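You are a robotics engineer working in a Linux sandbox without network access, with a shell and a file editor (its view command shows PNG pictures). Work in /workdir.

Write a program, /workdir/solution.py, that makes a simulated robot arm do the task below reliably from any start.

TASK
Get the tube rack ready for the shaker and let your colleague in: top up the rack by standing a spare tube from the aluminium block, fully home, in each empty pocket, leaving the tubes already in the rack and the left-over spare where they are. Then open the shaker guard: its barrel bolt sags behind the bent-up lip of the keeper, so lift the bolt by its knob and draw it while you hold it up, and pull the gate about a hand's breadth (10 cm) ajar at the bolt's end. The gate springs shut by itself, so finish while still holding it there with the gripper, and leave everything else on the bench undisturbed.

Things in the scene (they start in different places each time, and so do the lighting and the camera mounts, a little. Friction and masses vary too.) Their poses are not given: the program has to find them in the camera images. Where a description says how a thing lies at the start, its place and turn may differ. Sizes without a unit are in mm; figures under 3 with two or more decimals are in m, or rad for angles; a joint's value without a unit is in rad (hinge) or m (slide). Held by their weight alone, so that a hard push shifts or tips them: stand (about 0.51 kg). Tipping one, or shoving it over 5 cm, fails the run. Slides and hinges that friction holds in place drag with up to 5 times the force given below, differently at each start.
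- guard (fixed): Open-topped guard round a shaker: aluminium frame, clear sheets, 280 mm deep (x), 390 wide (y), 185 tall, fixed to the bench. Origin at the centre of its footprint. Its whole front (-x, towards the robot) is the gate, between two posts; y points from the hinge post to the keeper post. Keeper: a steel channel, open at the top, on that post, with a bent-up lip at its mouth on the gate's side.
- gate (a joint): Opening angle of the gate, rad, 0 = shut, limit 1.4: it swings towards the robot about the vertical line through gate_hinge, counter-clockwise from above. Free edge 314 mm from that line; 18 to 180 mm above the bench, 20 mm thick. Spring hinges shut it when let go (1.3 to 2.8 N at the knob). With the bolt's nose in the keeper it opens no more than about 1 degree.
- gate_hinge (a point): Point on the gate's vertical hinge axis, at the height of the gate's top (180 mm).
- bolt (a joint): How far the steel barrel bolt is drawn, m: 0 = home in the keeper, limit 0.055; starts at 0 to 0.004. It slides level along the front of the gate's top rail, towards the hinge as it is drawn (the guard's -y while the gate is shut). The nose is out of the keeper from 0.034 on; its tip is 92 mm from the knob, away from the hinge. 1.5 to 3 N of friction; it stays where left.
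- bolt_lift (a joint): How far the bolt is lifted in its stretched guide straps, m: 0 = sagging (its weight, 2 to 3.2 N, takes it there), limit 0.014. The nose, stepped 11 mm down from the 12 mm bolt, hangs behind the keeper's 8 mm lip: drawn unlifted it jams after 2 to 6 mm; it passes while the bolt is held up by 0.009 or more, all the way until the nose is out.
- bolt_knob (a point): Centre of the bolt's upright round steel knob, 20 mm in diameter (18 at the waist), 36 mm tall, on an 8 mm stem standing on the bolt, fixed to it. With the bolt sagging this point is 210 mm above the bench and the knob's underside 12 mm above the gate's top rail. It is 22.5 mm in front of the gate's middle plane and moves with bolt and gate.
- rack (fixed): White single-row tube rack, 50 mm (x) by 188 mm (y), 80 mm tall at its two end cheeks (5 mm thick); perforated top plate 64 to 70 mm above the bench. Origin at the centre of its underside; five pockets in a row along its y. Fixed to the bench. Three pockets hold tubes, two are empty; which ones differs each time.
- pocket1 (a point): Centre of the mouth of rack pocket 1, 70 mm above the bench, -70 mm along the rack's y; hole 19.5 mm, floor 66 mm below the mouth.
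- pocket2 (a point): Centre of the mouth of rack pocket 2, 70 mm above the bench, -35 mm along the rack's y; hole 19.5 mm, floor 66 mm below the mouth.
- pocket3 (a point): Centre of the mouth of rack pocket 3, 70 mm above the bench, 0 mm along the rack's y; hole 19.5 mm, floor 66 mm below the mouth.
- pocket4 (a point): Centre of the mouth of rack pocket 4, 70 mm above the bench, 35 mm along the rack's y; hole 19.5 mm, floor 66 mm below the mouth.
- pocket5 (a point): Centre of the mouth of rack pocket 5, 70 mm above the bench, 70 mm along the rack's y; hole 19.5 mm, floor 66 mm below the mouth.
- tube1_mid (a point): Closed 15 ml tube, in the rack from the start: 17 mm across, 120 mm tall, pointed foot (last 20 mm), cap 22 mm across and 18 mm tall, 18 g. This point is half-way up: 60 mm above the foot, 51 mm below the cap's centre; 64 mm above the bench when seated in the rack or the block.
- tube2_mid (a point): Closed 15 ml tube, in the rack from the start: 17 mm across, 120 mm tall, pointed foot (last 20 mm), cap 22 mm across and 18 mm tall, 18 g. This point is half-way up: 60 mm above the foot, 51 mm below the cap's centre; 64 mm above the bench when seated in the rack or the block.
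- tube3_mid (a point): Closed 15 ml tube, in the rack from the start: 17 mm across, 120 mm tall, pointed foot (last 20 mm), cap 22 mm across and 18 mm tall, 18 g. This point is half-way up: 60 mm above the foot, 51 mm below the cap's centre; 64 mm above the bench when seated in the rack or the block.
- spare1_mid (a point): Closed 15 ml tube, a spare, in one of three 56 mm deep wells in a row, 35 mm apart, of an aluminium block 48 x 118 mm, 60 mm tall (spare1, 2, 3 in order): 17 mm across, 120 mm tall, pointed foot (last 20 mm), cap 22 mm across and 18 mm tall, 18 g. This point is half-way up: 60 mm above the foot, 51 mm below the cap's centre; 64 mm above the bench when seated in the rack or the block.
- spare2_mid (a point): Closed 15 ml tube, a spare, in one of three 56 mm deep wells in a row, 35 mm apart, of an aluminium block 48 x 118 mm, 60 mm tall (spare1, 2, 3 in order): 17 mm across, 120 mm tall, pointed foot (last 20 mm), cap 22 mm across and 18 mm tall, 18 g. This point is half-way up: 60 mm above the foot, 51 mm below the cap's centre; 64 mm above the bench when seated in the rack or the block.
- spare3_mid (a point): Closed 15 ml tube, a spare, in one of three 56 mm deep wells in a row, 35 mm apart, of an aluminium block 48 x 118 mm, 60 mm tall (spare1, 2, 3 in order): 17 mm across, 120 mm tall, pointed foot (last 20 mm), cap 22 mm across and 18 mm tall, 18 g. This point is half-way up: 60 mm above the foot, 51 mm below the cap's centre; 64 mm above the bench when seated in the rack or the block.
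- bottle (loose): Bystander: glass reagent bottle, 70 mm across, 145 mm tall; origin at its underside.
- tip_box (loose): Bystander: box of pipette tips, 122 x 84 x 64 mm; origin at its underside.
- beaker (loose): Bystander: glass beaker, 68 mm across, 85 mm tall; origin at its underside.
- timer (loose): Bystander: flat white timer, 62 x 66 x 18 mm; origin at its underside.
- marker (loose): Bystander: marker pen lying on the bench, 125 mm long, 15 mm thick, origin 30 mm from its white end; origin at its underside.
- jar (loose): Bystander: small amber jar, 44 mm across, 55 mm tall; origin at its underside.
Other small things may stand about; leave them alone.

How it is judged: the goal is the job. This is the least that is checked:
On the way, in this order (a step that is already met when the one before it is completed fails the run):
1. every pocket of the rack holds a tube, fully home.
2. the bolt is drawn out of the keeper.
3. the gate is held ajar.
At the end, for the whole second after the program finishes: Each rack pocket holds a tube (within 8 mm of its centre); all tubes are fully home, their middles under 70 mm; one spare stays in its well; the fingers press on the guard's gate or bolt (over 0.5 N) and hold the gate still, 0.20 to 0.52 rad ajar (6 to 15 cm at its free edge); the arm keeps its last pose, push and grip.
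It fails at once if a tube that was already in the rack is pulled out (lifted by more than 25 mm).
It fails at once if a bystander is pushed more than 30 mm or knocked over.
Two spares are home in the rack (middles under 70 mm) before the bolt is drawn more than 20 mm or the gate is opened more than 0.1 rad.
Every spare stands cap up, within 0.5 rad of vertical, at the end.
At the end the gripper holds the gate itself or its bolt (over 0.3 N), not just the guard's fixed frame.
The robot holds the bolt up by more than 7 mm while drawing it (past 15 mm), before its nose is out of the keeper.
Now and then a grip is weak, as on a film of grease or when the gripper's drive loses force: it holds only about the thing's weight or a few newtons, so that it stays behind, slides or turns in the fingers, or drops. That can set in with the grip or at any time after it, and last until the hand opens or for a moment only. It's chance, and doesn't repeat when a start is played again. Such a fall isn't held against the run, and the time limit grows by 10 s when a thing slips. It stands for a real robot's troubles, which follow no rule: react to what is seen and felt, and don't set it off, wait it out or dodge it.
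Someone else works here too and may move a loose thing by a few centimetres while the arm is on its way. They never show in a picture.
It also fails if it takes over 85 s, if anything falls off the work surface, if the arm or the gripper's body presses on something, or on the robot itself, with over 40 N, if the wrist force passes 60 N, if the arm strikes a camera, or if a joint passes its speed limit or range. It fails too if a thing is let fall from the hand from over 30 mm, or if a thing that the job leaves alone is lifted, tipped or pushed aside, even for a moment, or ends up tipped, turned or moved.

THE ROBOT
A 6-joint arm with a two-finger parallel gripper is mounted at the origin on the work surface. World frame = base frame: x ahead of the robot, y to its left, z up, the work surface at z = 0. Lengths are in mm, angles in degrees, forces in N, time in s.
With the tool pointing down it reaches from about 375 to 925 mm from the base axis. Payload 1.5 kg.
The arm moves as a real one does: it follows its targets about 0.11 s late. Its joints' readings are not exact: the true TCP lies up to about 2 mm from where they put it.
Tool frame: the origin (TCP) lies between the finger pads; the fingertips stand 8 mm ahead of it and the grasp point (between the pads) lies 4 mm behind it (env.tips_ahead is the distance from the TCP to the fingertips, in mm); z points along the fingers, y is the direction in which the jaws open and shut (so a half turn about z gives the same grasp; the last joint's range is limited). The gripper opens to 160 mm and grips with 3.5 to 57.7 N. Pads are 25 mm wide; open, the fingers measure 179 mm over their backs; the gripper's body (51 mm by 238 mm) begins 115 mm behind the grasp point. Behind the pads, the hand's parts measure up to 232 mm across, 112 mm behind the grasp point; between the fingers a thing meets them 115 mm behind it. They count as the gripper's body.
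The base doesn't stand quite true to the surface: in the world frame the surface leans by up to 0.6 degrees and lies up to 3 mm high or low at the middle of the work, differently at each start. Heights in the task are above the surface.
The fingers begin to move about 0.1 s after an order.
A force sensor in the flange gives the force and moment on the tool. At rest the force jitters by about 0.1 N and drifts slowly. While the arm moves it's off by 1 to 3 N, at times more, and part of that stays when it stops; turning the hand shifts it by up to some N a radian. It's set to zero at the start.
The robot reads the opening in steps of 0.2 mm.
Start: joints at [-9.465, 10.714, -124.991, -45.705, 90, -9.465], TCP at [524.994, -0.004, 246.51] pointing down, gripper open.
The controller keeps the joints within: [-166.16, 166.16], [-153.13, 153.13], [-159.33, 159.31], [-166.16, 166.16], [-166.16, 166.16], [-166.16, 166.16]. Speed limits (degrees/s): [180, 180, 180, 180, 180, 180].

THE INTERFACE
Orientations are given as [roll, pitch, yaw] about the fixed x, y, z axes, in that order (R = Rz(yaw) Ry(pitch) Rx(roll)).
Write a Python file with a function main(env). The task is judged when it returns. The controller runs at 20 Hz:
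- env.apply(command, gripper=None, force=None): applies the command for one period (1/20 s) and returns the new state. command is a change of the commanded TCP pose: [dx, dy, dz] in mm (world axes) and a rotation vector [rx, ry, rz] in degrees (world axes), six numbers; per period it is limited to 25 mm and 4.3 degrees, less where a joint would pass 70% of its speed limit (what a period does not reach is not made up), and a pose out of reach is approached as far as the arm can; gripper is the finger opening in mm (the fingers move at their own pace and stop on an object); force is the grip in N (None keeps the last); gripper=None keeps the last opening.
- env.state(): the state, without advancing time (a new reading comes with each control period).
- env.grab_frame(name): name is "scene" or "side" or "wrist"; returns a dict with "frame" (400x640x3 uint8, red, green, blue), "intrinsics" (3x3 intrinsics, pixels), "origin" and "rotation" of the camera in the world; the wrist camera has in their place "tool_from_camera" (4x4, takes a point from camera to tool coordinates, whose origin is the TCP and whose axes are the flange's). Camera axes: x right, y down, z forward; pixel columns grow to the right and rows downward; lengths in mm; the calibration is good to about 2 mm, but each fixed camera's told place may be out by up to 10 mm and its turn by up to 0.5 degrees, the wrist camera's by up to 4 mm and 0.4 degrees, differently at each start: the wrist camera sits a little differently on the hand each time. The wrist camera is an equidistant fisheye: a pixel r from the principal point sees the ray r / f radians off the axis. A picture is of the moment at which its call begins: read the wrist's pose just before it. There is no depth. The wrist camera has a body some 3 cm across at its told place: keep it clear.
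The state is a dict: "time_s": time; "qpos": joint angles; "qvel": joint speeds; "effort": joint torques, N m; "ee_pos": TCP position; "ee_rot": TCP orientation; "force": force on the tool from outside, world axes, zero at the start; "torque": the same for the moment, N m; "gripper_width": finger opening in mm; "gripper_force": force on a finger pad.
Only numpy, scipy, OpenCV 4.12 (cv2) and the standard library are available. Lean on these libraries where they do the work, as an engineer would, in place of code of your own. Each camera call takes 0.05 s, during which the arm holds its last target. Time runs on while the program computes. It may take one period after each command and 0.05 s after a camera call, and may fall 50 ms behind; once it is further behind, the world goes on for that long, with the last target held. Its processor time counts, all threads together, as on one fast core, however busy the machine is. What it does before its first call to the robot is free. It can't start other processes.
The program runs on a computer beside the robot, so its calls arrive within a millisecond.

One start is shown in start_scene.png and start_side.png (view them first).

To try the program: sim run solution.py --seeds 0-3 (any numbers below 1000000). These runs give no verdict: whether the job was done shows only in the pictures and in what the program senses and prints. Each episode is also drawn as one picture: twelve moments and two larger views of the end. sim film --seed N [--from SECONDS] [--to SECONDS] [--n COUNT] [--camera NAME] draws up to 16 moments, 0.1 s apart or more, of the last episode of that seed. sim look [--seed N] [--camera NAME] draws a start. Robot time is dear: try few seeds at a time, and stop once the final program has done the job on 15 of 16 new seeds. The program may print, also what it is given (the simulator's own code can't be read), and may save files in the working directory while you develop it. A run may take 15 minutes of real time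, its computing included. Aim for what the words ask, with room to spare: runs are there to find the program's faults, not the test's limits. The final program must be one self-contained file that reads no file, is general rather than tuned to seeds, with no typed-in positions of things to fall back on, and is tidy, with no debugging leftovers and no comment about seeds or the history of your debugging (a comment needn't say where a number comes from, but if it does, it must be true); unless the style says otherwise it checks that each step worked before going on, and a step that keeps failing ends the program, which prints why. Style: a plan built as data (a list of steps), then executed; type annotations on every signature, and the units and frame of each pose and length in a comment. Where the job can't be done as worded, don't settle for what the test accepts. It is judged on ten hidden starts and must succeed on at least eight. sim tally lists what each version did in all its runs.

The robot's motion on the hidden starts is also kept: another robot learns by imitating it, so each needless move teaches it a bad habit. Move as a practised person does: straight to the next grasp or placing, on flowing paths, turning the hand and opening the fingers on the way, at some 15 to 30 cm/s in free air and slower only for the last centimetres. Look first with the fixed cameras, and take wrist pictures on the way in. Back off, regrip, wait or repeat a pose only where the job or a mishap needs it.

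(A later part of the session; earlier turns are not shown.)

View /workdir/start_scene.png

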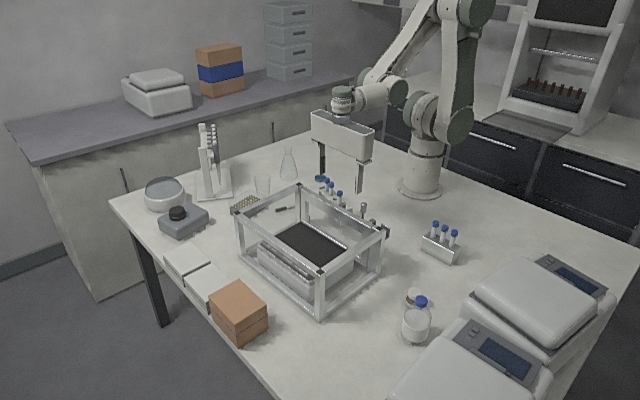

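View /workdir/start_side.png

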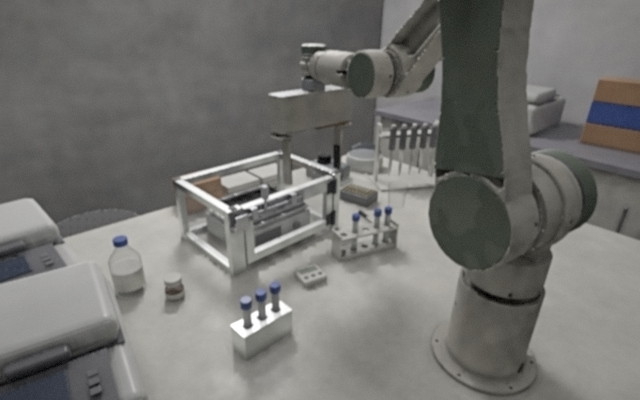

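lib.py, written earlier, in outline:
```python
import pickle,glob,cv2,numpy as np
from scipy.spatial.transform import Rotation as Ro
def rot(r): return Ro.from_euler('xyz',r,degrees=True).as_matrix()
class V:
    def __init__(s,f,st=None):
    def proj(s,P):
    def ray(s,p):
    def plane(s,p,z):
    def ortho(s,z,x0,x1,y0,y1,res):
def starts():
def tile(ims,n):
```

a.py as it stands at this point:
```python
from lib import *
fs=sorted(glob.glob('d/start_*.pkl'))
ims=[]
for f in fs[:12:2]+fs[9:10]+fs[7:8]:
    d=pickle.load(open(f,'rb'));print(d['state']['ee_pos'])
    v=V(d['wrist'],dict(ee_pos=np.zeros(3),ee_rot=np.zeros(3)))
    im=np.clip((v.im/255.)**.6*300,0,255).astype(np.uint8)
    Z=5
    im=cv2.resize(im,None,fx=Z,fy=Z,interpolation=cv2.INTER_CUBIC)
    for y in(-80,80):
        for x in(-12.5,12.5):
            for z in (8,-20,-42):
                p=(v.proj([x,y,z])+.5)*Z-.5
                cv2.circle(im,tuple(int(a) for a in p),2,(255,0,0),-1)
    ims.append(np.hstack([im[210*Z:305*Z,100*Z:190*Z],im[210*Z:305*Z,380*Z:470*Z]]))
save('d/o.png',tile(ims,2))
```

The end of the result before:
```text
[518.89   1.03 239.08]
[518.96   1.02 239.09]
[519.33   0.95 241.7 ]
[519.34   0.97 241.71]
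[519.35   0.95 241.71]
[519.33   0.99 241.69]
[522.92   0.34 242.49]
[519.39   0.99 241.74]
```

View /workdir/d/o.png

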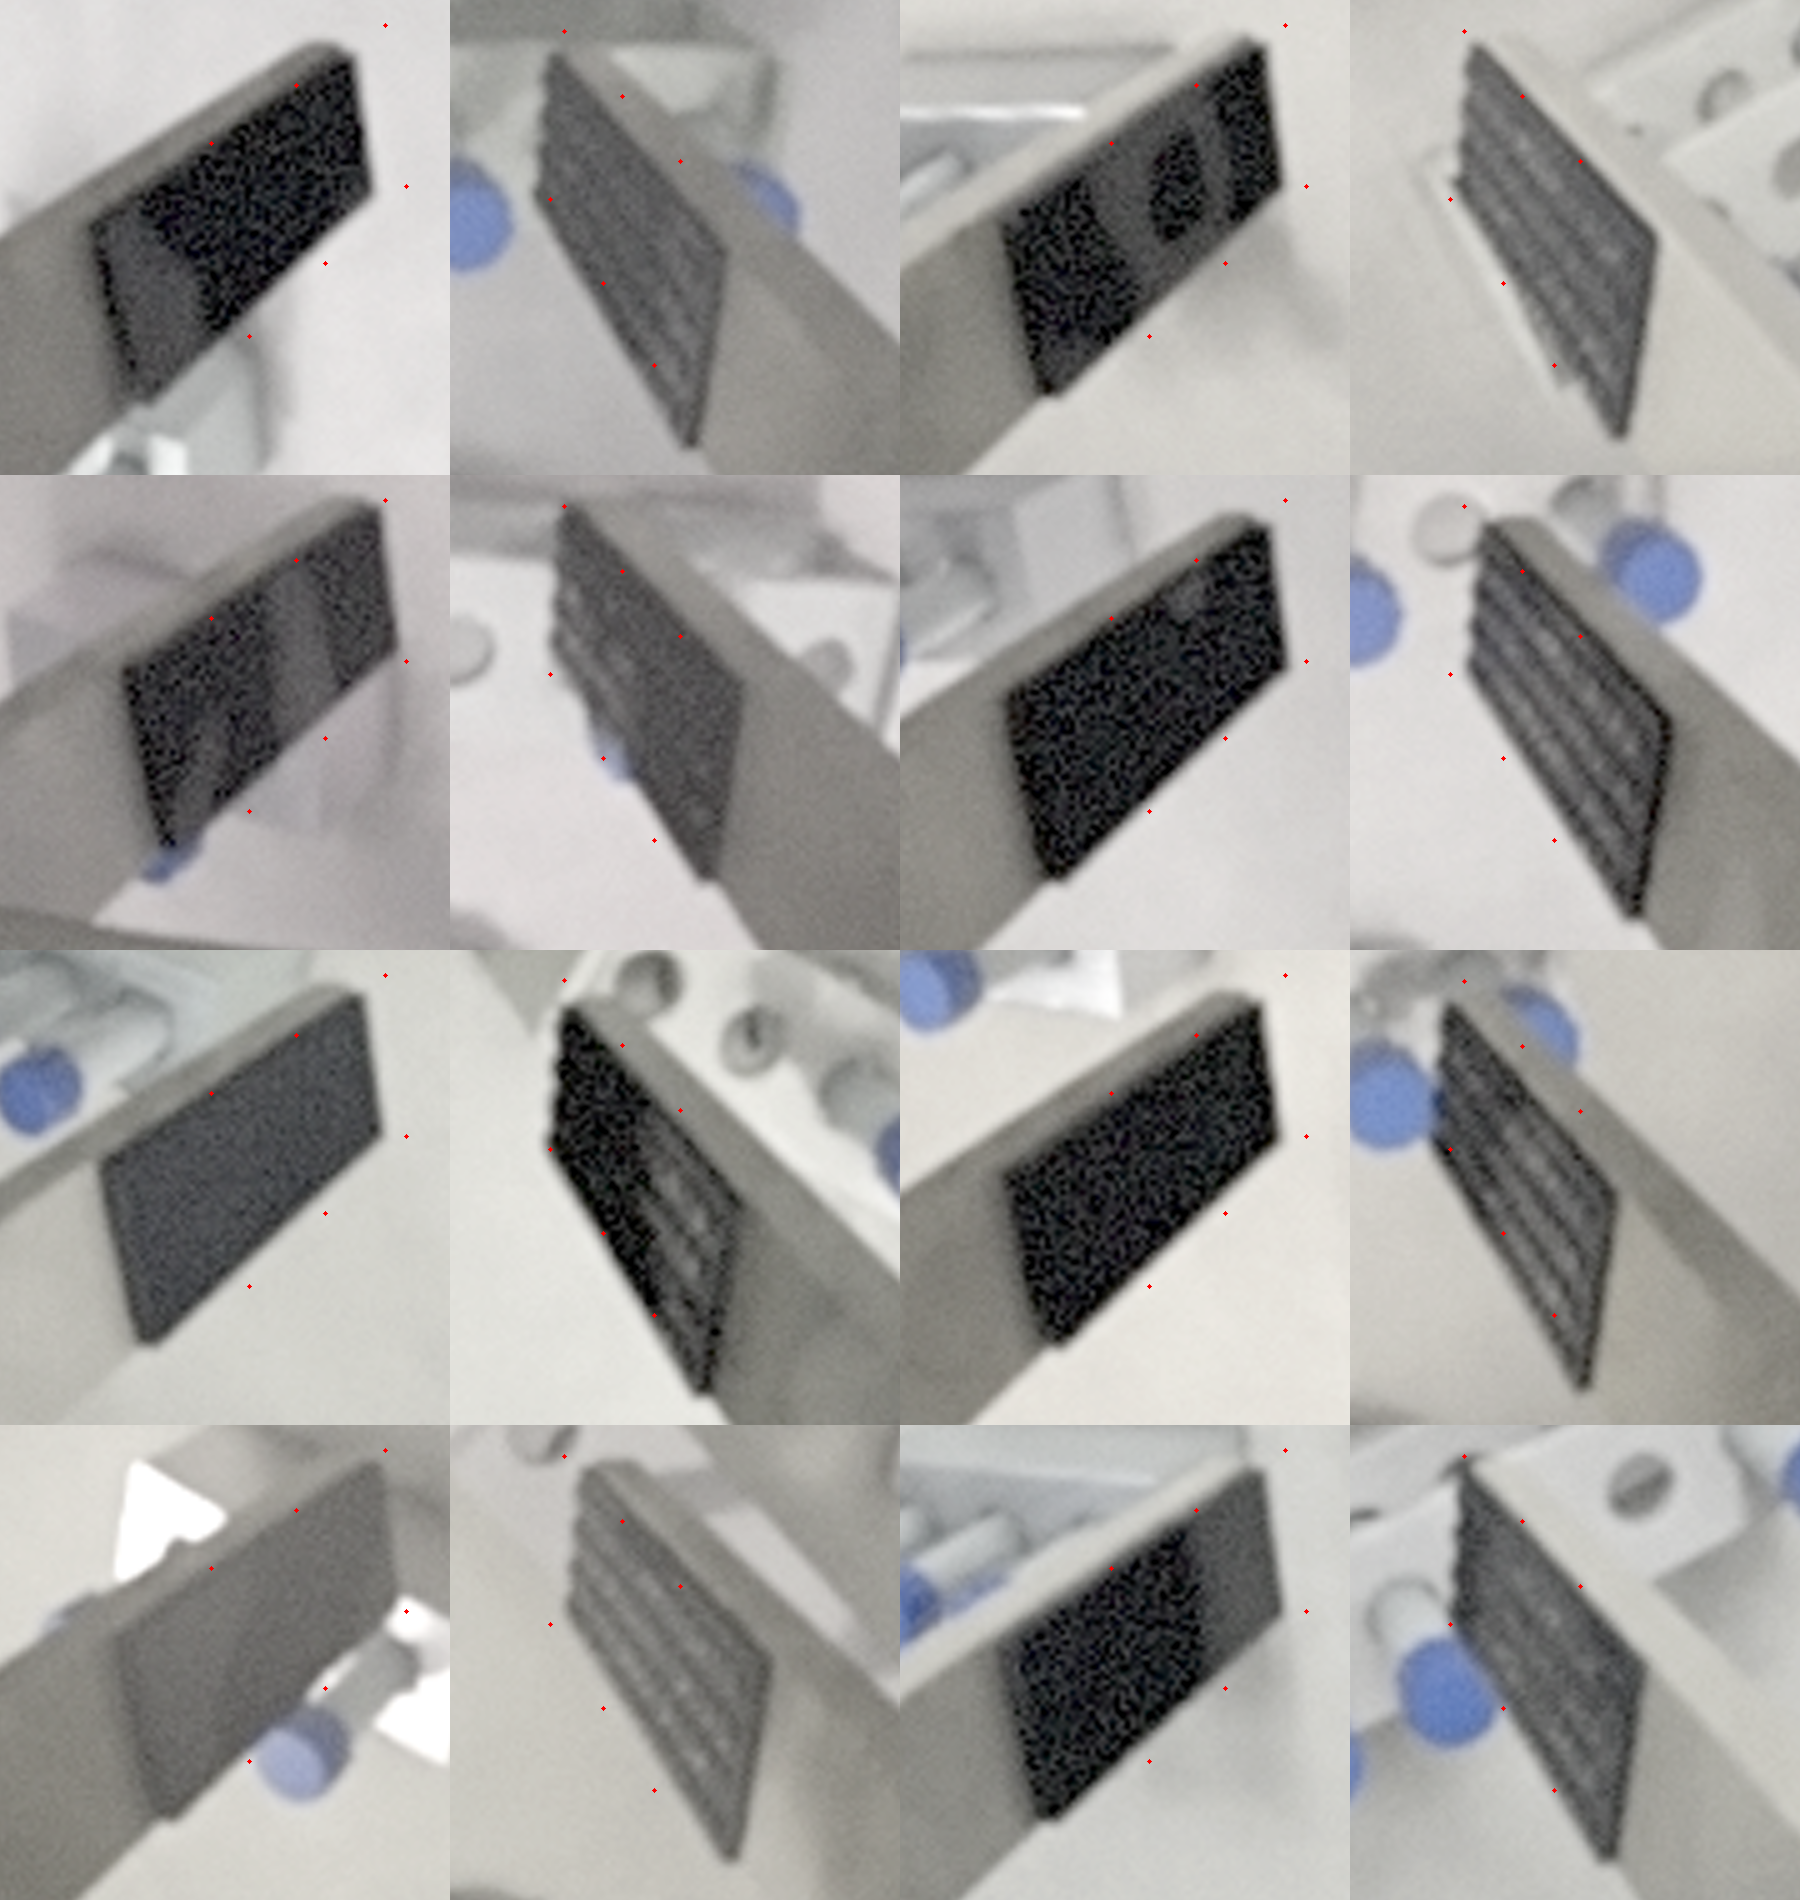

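```bash
cd /workdir; cat > a.py <<'E'
from lib import *
from scipy.optimize import least_squares
fs=sorted(glob.glob('d/start_*.pkl'))
D=[pickle.load(open(f,'rb')) for f in fs]
log,fr=pickle.load(open('d/ex1.pkl','rb'))
Z=dict(ee_pos=np.zeros(3),ee_rot=np.zeros(3))
def pad(g,w):
    h,dy,z0,z1=g;P=[];N=[]
    for s in(-1,1):
        y=s*(w/2+dy)
        for u in np.linspace(-.8,.8,10):
            P+=[[u*h,y,z0],[u*h,y,z1]];N+=[[0,0,1],[0,0,-1]]
        for u in np.linspace(.08,.92,16):
            z=z0+(z1-z0)*u;P+=[[h,y,z],[-h,y,z]];N+=[[1,0,0],[-1,0,0]]
    return np.array(P,float),np.array(N,float)
def cam(v,c,f=1):
    u=V.__new__(V);u.__dict__.update(v.__dict__);u.o=v.o+c[:3];u.R=Ro.from_rotvec(c[3:6],degrees=True).as_matrix()@v.R
    u.K=v.K.copy();u.K[0,0]*=f;return u
def meas(v,P,N,R):
    g=cv2.GaussianBlur(v.im.astype(np.float32).mean(2),(0,0),.7)
    T=np.cross(N,[0,1,0]);p=v.proj(P);t=v.proj(P+T)-p;n=t[:,::-1]*[1,-1];n/=np.linalg.norm(n,axis=1)[:,None]
    n*=np.sign(((v.proj(P+N)-p)*n).sum(1))[:,None]
    o=np.arange(-R,R+.01,.25);q=(p[:,None]+n[:,None]*o[:,None]).astype(np.float32)
    pr=cv2.remap(g,q[...,0],q[...,1],cv2.INTER_CUBIC);d=np.gradient(pr,axis=1);k=d.argmax(1)
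    return p+n*o[k][:,None],n,np.minimum(d.max(1)/2,1).clip(0)
g=np.array([11.5,1,4,-52.]);C=np.zeros((12,6))
vs=[V(d['wrist'],Z) for d in D]
for R in (7,5,3,2,2):
    M=[meas(cam(v,c),*pad(g,160),R) for v,c in zip(vs,C)]
    def res(x):
        P,_=pad(x[:4],160);C=x[4:].reshape(-1,6)
        return np.concatenate([((cam(v,c).proj(P)-m[0])*m[1]).sum(1)*m[2] for v,c,m in zip(vs,C,M)]+[(C/[2.3,2.3,2.3,.25,.25,.25]*.5).ravel()])
    r=least_squares(res,np.r_[g,C.ravel()],loss='soft_l1',f_scale=.4);g=r.x[:4];C=r.x[4:].reshape(-1,6)
    print(g,np.median(abs(r.fun)))
print(C,C.mean(0))
# bundle adjustment on caps
obs=[]
X0=np.array([[385,245,115],[385,280,115],[385,315,115],[413,-157,115],[422,-220,115],[435,-288,115]],float)
for k,(s,f) in enumerate(fr):
    v=V(f,s);im=cv2.GaussianBlur(v.im.astype(np.float32),(0,0),.7);b=im[...,2]-(im[...,0]+im[...,1])/2
    n,l,st,c=cv2.connectedComponentsWithStats((b>28).astype(np.uint8))
    for p,a in zip(c[1:],st[1:,4]):
        P=v.plane(p,115);d=np.linalg.norm(X0-P,axis=1);j=d.argmin()
        ex=(v.K[0,0]/np.linalg.norm(P-v.o))**2*380
        if d[j]<20 and a>ex*.95: obs.append((k,j,p));print(k,j,P[:2],round(a/ex,2))
def res(x):
    X=x[7:].reshape(-1,3);r=[]
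    for k,j,p in obs:
        s,f=fr[k];R=rot(s['ee_rot']);v=cam(V(f,Z),x[:6],x[6]);r.append(v.proj((X[j]-s['ee_pos'])@R)-p)
    return np.r_[np.concatenate(r),x[:6]/[2.3,2.3,2.3,.25,.25,.25]*.2,(x[6]-1)*20]
r=least_squares(res,np.r_[np.zeros(6),1,X0.ravel()],loss='soft_l1',f_scale=.4);print(r.x[:6],r.x[6],r.x[7:].reshape(-1,3),np.median(abs(r.fun)))
E
python3 a.py
```

```text
[ 12.32   0.86   6.27 -55.06] 0.7056126096261348
[ 12.24   0.5    5.51 -58.77] 0.5803725275115788
[ 12.05   0.28   5.06 -60.87] 0.41932325081048827
[ 12.06   0.93   7.03 -61.07] 0.32053755140480744
[ 12.04   0.89   6.9  -62.65] 0.2655923961370593
[[ 1.25  0.28  0.28 -0.85 -0.12 -0.12]
 [ 1.52 -0.63  1.46 -0.36 -0.18  0.46]
 [-1.26 -0.59  1.55 -0.4   0.05 -0.06]
 [ 2.39 -1.35 -0.67 -0.25 -0.13 -0.3 ]
 [-1.49 -0.84 -3.02 -0.46 -0.08  0.16]
 [-3.69 -1.19 -1.29 -0.21 -0.03 -0.17]
 [-1.09  0.21  2.92 -0.04  0.03  0.39]
 [-0.98  0.07  0.21 -0.4   0.18 -0.01]
 [ 0.32  0.55  0.74 -0.18 -0.02 -0.37]
 [-0.84 -0.93  0.82 -0.06 -0.12  0.12]
 [ 1.56  0.69 -2.26 -0.75 -0.08 -0.02]
 [ 2.03  0.55 -1.39  0.27 -0.05  0.21]] [-0.02 -0.27 -0.06 -0.31 -0.05  0.02]
0 5 [ 430.56 -302.23] 1.04
0 4 [ 416.69 -234.28] 1.01
1 5 [ 429.75 -302.69] 0.97
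1 4 [ 416.8  -234.08] 1.01
2 5 [ 429.22 -301.69] 1.0
2 4 [ 415.94 -233.53] 1.02
2 3 [ 402.56 -165.39] 1.07
3 5 [ 428.53 -300.55] 1.02
3 4 [ 415.47 -232.39] 0.98
3 3 [ 402.31 -164.2 ] 1.08
4 5 [ 428.04 -298.93] 1.09
4 4 [ 414.67 -231.31] 1.01
6 0 [369.21 244.35] 0.98
7 0 [370.37 243.27] 1.01
8 0 [370.9  242.38] 1.0
8 1 [372.83 278.26] 1.02
9 0 [370.93 242.27] 1.0
9 1 [372.76 278.08] 1.01
10 0 [371.08 242.19] 1.02
11 0 [370.84 242.45] 1.01
11 1 [372.71 277.98] 1.02
12 0 [370.96 242.3 ] 0.99
12 1 [372.59 277.93] 1.04
13 0 [370.97 242.23] 1.0
13 1 [372.72 278.01] 1.0
14 0 [371.07 243.17] 0.98
15 0 [371.56 244.03] 0.98
16 3 [ 405.41 -166.09] 1.01
17 4 [ 418.92 -234.45] 1.03
22 4 [ 419.05 -233.52] 0.96
23 3 [ 405.75 -164.19] 0.96
24 3 [ 405.59 -163.75] 1.02
26 0 [369.34 245.17] 1.02
26 1 [370.81 280.85] 1.04
27 0 [369.02 244.57] 1.06
27 1 [370.52 280.02] 1.07
27 2 [371.78 316.56] 1.02
28 0 [369.27 244.35] 1.08
28 1 [370.11 280.37] 1.04
28 2 [371.4  316.34] 0.97
[ 5.18  1.32  0.59  0.1  -0.36 -0.26] 0.9881057079785914 [[ 369.73  237.69  124.06]
 [ 371.28  272.5   125.42]
 [ 408.89  259.55  190.3 ]
 [ 405.03 -169.32  115.86]
 [ 418.57 -239.35  114.76]
 [ 430.22 -313.19  110.34]] 0.13884844963521914
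```

```bash
cd /workdir; sed -i 's/g=np.array(\[11.5,1,4,-52.\])/g=np.array([12,1,7,-66.])/; s/for R in (7,5,3,2,2)/for R in (8,6,5,3,2,2,2)/; s/a>ex\*.95/a>ex*.88/; s/;print(k,j,P\[:2\],round(a\/ex,2))//; s/^vs=\[V(d\[.wrist.\],Z) for d in D\]/vs=[V(d["wrist"],Z) for d in D]/' a.py; sed -i 's/X0=np.array.*/X0=np.array([[371,242,115],[372,278,115],[372,314,115],[405,-166,115],[417,-234,115],[430,-302,115]],float)/' a.py; cat >> a.py <<'E'
for k,(s,f) in enumerate(fr):
    if k in (0,1,2,5,9,11,12,20):
        v=V(f,Z);c=C[3].copy();w=s['gripper_width']
        for R in (3,2,2):
            m=meas(cam(v,c),*pad(g,w),R);P,_=pad(g,w)
            r=least_squares(lambda c:np.r_[((cam(v,c).proj(P)-m[0])*m[1]).sum(1)*m[2],c/[2.3,2.3,2.3,.25,.25,.25]*.5],c,loss='soft_l1',f_scale=.4);c=r.x
        print(k,w,c,cam(v,c).proj([0,0,0]),np.median(abs(r.fun)))
print([ (cam(v,c).proj([0,0,0])-v.proj([0,0,0])).round(1) for v,c in zip(vs,C)])
E
python3 a.py
```

```text
[ 12.49   1.7    9.04 -61.79] 0.4037602863666223
[ 12.36   1.13   7.44 -62.79] 0.37224267620588036
[ 12.25   0.85   6.72 -63.3 ] 0.34655283899878997
[ 12.09   0.69   6.25 -63.6 ] 0.2991689728299972
[ 12.05   0.72   6.4  -63.48] 0.296823977148963
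[ 12.07   0.99   7.16 -62.94] 0.2821766415312034
[ 12.06   0.93   6.93 -63.08] 0.2946443587358528
[[ 1.07  1.24  0.31 -0.62 -0.13 -0.07]
 [ 2.   -2.02  1.24 -0.62 -0.28  0.18]
 [-1.33 -1.53  1.16 -0.64  0.08 -0.16]
 [ 2.41 -0.76 -0.6  -0.13 -0.14 -0.21]
 [-1.29 -0.43 -3.05 -0.4  -0.13  0.23]
 [-3.31 -1.02 -1.48 -0.2  -0.19 -0.14]
 [-0.92 -1.5   2.58 -0.33  0.09  0.09]
 [-1.24  1.43  0.41 -0.14  0.22  0.2 ]
 [ 0.53  0.75  0.69 -0.2  -0.08 -0.3 ]
 [-0.47 -1.43  1.31 -0.14 -0.2  -0.  ]
 [ 0.53  2.06 -2.42 -0.48  0.24  0.19]
 [ 2.34 -0.48 -1.49  0.08 -0.13  0.03]] [ 0.03 -0.31 -0.11 -0.32 -0.05  0.  ]
[ 4.44  1.67  0.52  0.14 -0.24 -0.26] 0.9913611754153026 [[ 369.54  238.15  122.19]
 [ 371.24  272.89  123.5 ]
 [ 408.66  260.04  188.53]
 [ 404.66 -169.26  114.54]
 [ 418.28 -239.28  113.23]
 [ 429.59 -313.65  108.01]] 0.16062652176026404
0 159.98399999999998 [ 2.65 -0.61 -0.55 -0.12 -0.24 -0.15] [284.85 239.78] 0.2868127301290925
1 128.106 [ 1.43 -0.83  0.22 -0.09  0.05 -0.23] [284.99 239.96] 0.2942398639188212
2 57.42 [ 0.87 -2.97  3.28 -0.3   0.1  -1.22] [284.82 240.62] 0.6926573634540301
5 50.094 [ 0.05 -1.03  2.92 -0.13  0.12 -0.02] [285.03 239.97] 0.5198482936251468
9 50.094 [-0.07 -2.57 -0.61 -0.67  0.31 -0.19] [284.79 238.92] 0.7145275653047574
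11 21.977999999999998 [ 1.5   2.34  1.25  0.69 -0.02 -0.13] [284.24 240.12] 0.510839859416105
12 21.977999999999998 [ 1.4   2.28  1.12  0.73 -0.01 -0.25] [284.31 239.88] 0.6083786296927474
20 21.977999999999998 [ 1.31  2.65  2.03  0.78 -0.09  0.04] [284.4  239.98] 0.5965340463467718
[array([-5.1,  1. ]), array([0.2, 2.2]), array([-1.5, -0.8]), array([0.3, 2.2]), array([-0.5, -3.9]), array([ 0.3, -6.5]), array([0.3, 0.7]), array([-2.7, -0.2]), array([-2.8,  0.5]), array([ 1.2, -1. ]), array([-4.7,  0.9]), array([1.6, 1.8])]
```

```bash
cd /workdir; cat >> a.py <<'E'
ims=[]
def ov(v,c,w,x0,x1):
    u=cam(v,c);P,N=pad(g,w);m=meas(u,P,N,2);Zm=8
    im=np.clip((v.im/255.)**.6*300,0,255).astype(np.uint8);im=cv2.resize(im,None,fx=Zm,fy=Zm,interpolation=cv2.INTER_CUBIC)
    for pts,col in((u.proj(P),(255,0,0)),(m[0],(0,255,0))):
        for p in (pts+.5)*Zm-.5: cv2.circle(im,tuple(int(a) for a in p),2,col,-1)
    return np.hstack([im[212*Zm:305*Zm,x0*Zm:(x0+65)*Zm],im[212*Zm:305*Zm,x1*Zm:(x1+50)*Zm]])
ims=[ov(vs[i],C[i],160,115,392) for i in (3,6)]+[ov(V(fr[9][1],Z),C[3],50.1,200,300),ov(V(fr[11][1],Z),C[3],22,215,280)]
save('d/o.png',tile(ims,2))
E
python3 a.py >/dev/null
```

View /workdir/d/o.png

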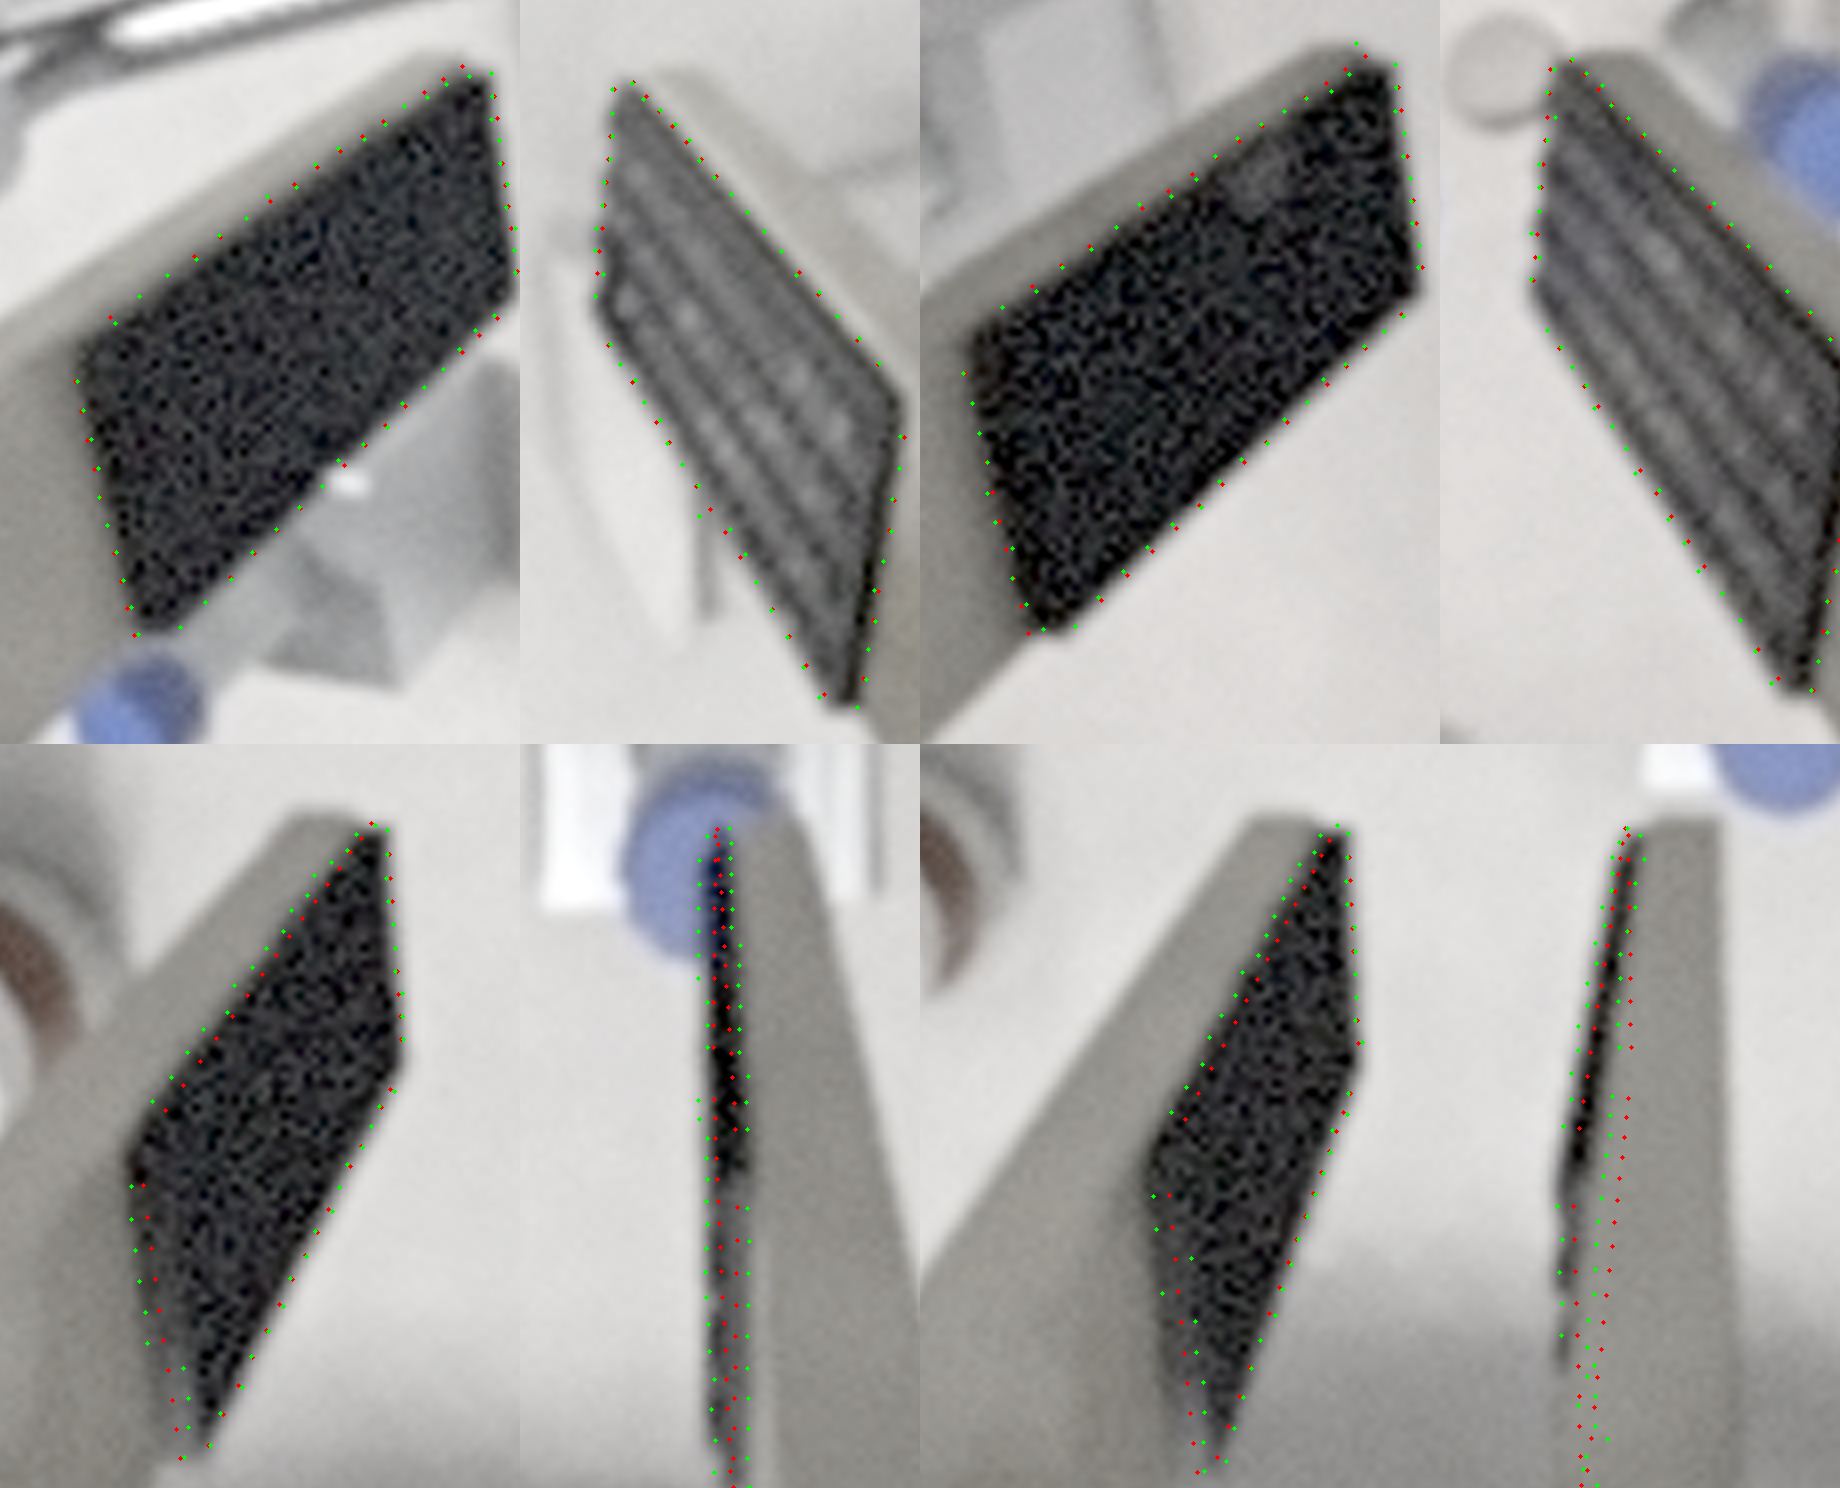

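```bash
cd /workdir; python3 - <<'E'
s=open('a.py').read()
s=s[:s.index('# bundle')]
s=s.replace('h,dy,z0,z1=g','h,dy,z0,z1,t=g').replace('[u*h,y,z1]]','[u*h,y+s*t,z1]]').replace('P+=[[h,y,z],','P+=[[h,y+s*t,z],')
s=s.replace('[12,1,7,-66.]','[12,0,7,-63.,1.5]').replace('x[:4]','x[:5]').replace('x[4:]','x[5:]')
s=s.replace("k=d.argmax(1)\n    return p+n*o[k][:,None]","w=np.maximum(d-.6*d.max(1,keepdims=True),0)+1e-9;ok=(w*o).sum(1)/w.sum(1)\n    return p+n*ok[:,None]")
s=s.replace("vs=[V(d[\"wrist\"],Z) for d in D]","vs=[V(d['wrist'],Z) for d in D]\nex=[(V(fr[k][1],Z),fr[k][0]['gripper_width']) for k in (1,9,11,20)]")
s=s.replace("    def res(x):","    ME=[meas(cam(v,C[3]),*pad(g,w),min(R,3)) for v,w in ex]\n    def res(x):")
s=s.replace("+[(C/","+[(((cam(v,C[3]).proj(pad(x[:5],w)[0])-m[0])*m[1]).sum(1)*m[2])[:(52 if w<100 else None)] for (v,w),m in zip(ex,ME)]+[(C/")
open('a2.py','w').write(s)
E
python3 a2.py
```

```text
[ 12.11   0.88   6.66 -61.91   0.99] 0.3468001071489242
[ 12.13   0.95   6.76 -62.21   0.78] 0.3159678017506237
[ 12.01   0.94   6.77 -62.14   0.84] 0.28927543841708003
[ 11.59   0.76   6.27 -61.65   1.37] 0.19268192368248782
[ 11.45   0.72   6.29 -61.31   1.56] 0.17823804841669344
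[ 11.45   0.71   6.27 -61.3    1.57] 0.17597164455415693
[ 11.45   0.71   6.27 -61.3    1.58] 0.17117587809736504
[[ 0.9   3.18  0.28 -0.23  0.05  0.22]
 [ 1.69 -0.61  0.86 -0.33 -0.06  0.38]
 [-0.77  0.37  1.38 -0.2   0.01  0.01]
 [ 2.48  0.9  -0.19  0.25 -0.13  0.  ]
 [-1.09  0.89 -3.21 -0.13 -0.11  0.36]
 [-3.38 -0.04 -1.77  0.   -0.06 -0.03]
 [-0.34 -0.14  2.74 -0.09 -0.04  0.28]
 [-0.6   2.62  0.63  0.09  0.08  0.33]
 [ 0.46  2.23  0.59  0.12  0.01 -0.11]
 [-0.35 -0.47  0.98  0.05 -0.17  0.1 ]
 [ 1.17  3.14 -2.46 -0.26  0.14  0.3 ]
 [ 2.41  1.05 -1.55  0.39 -0.02  0.22]] [ 0.21  1.09 -0.14 -0.03 -0.02  0.17]
```

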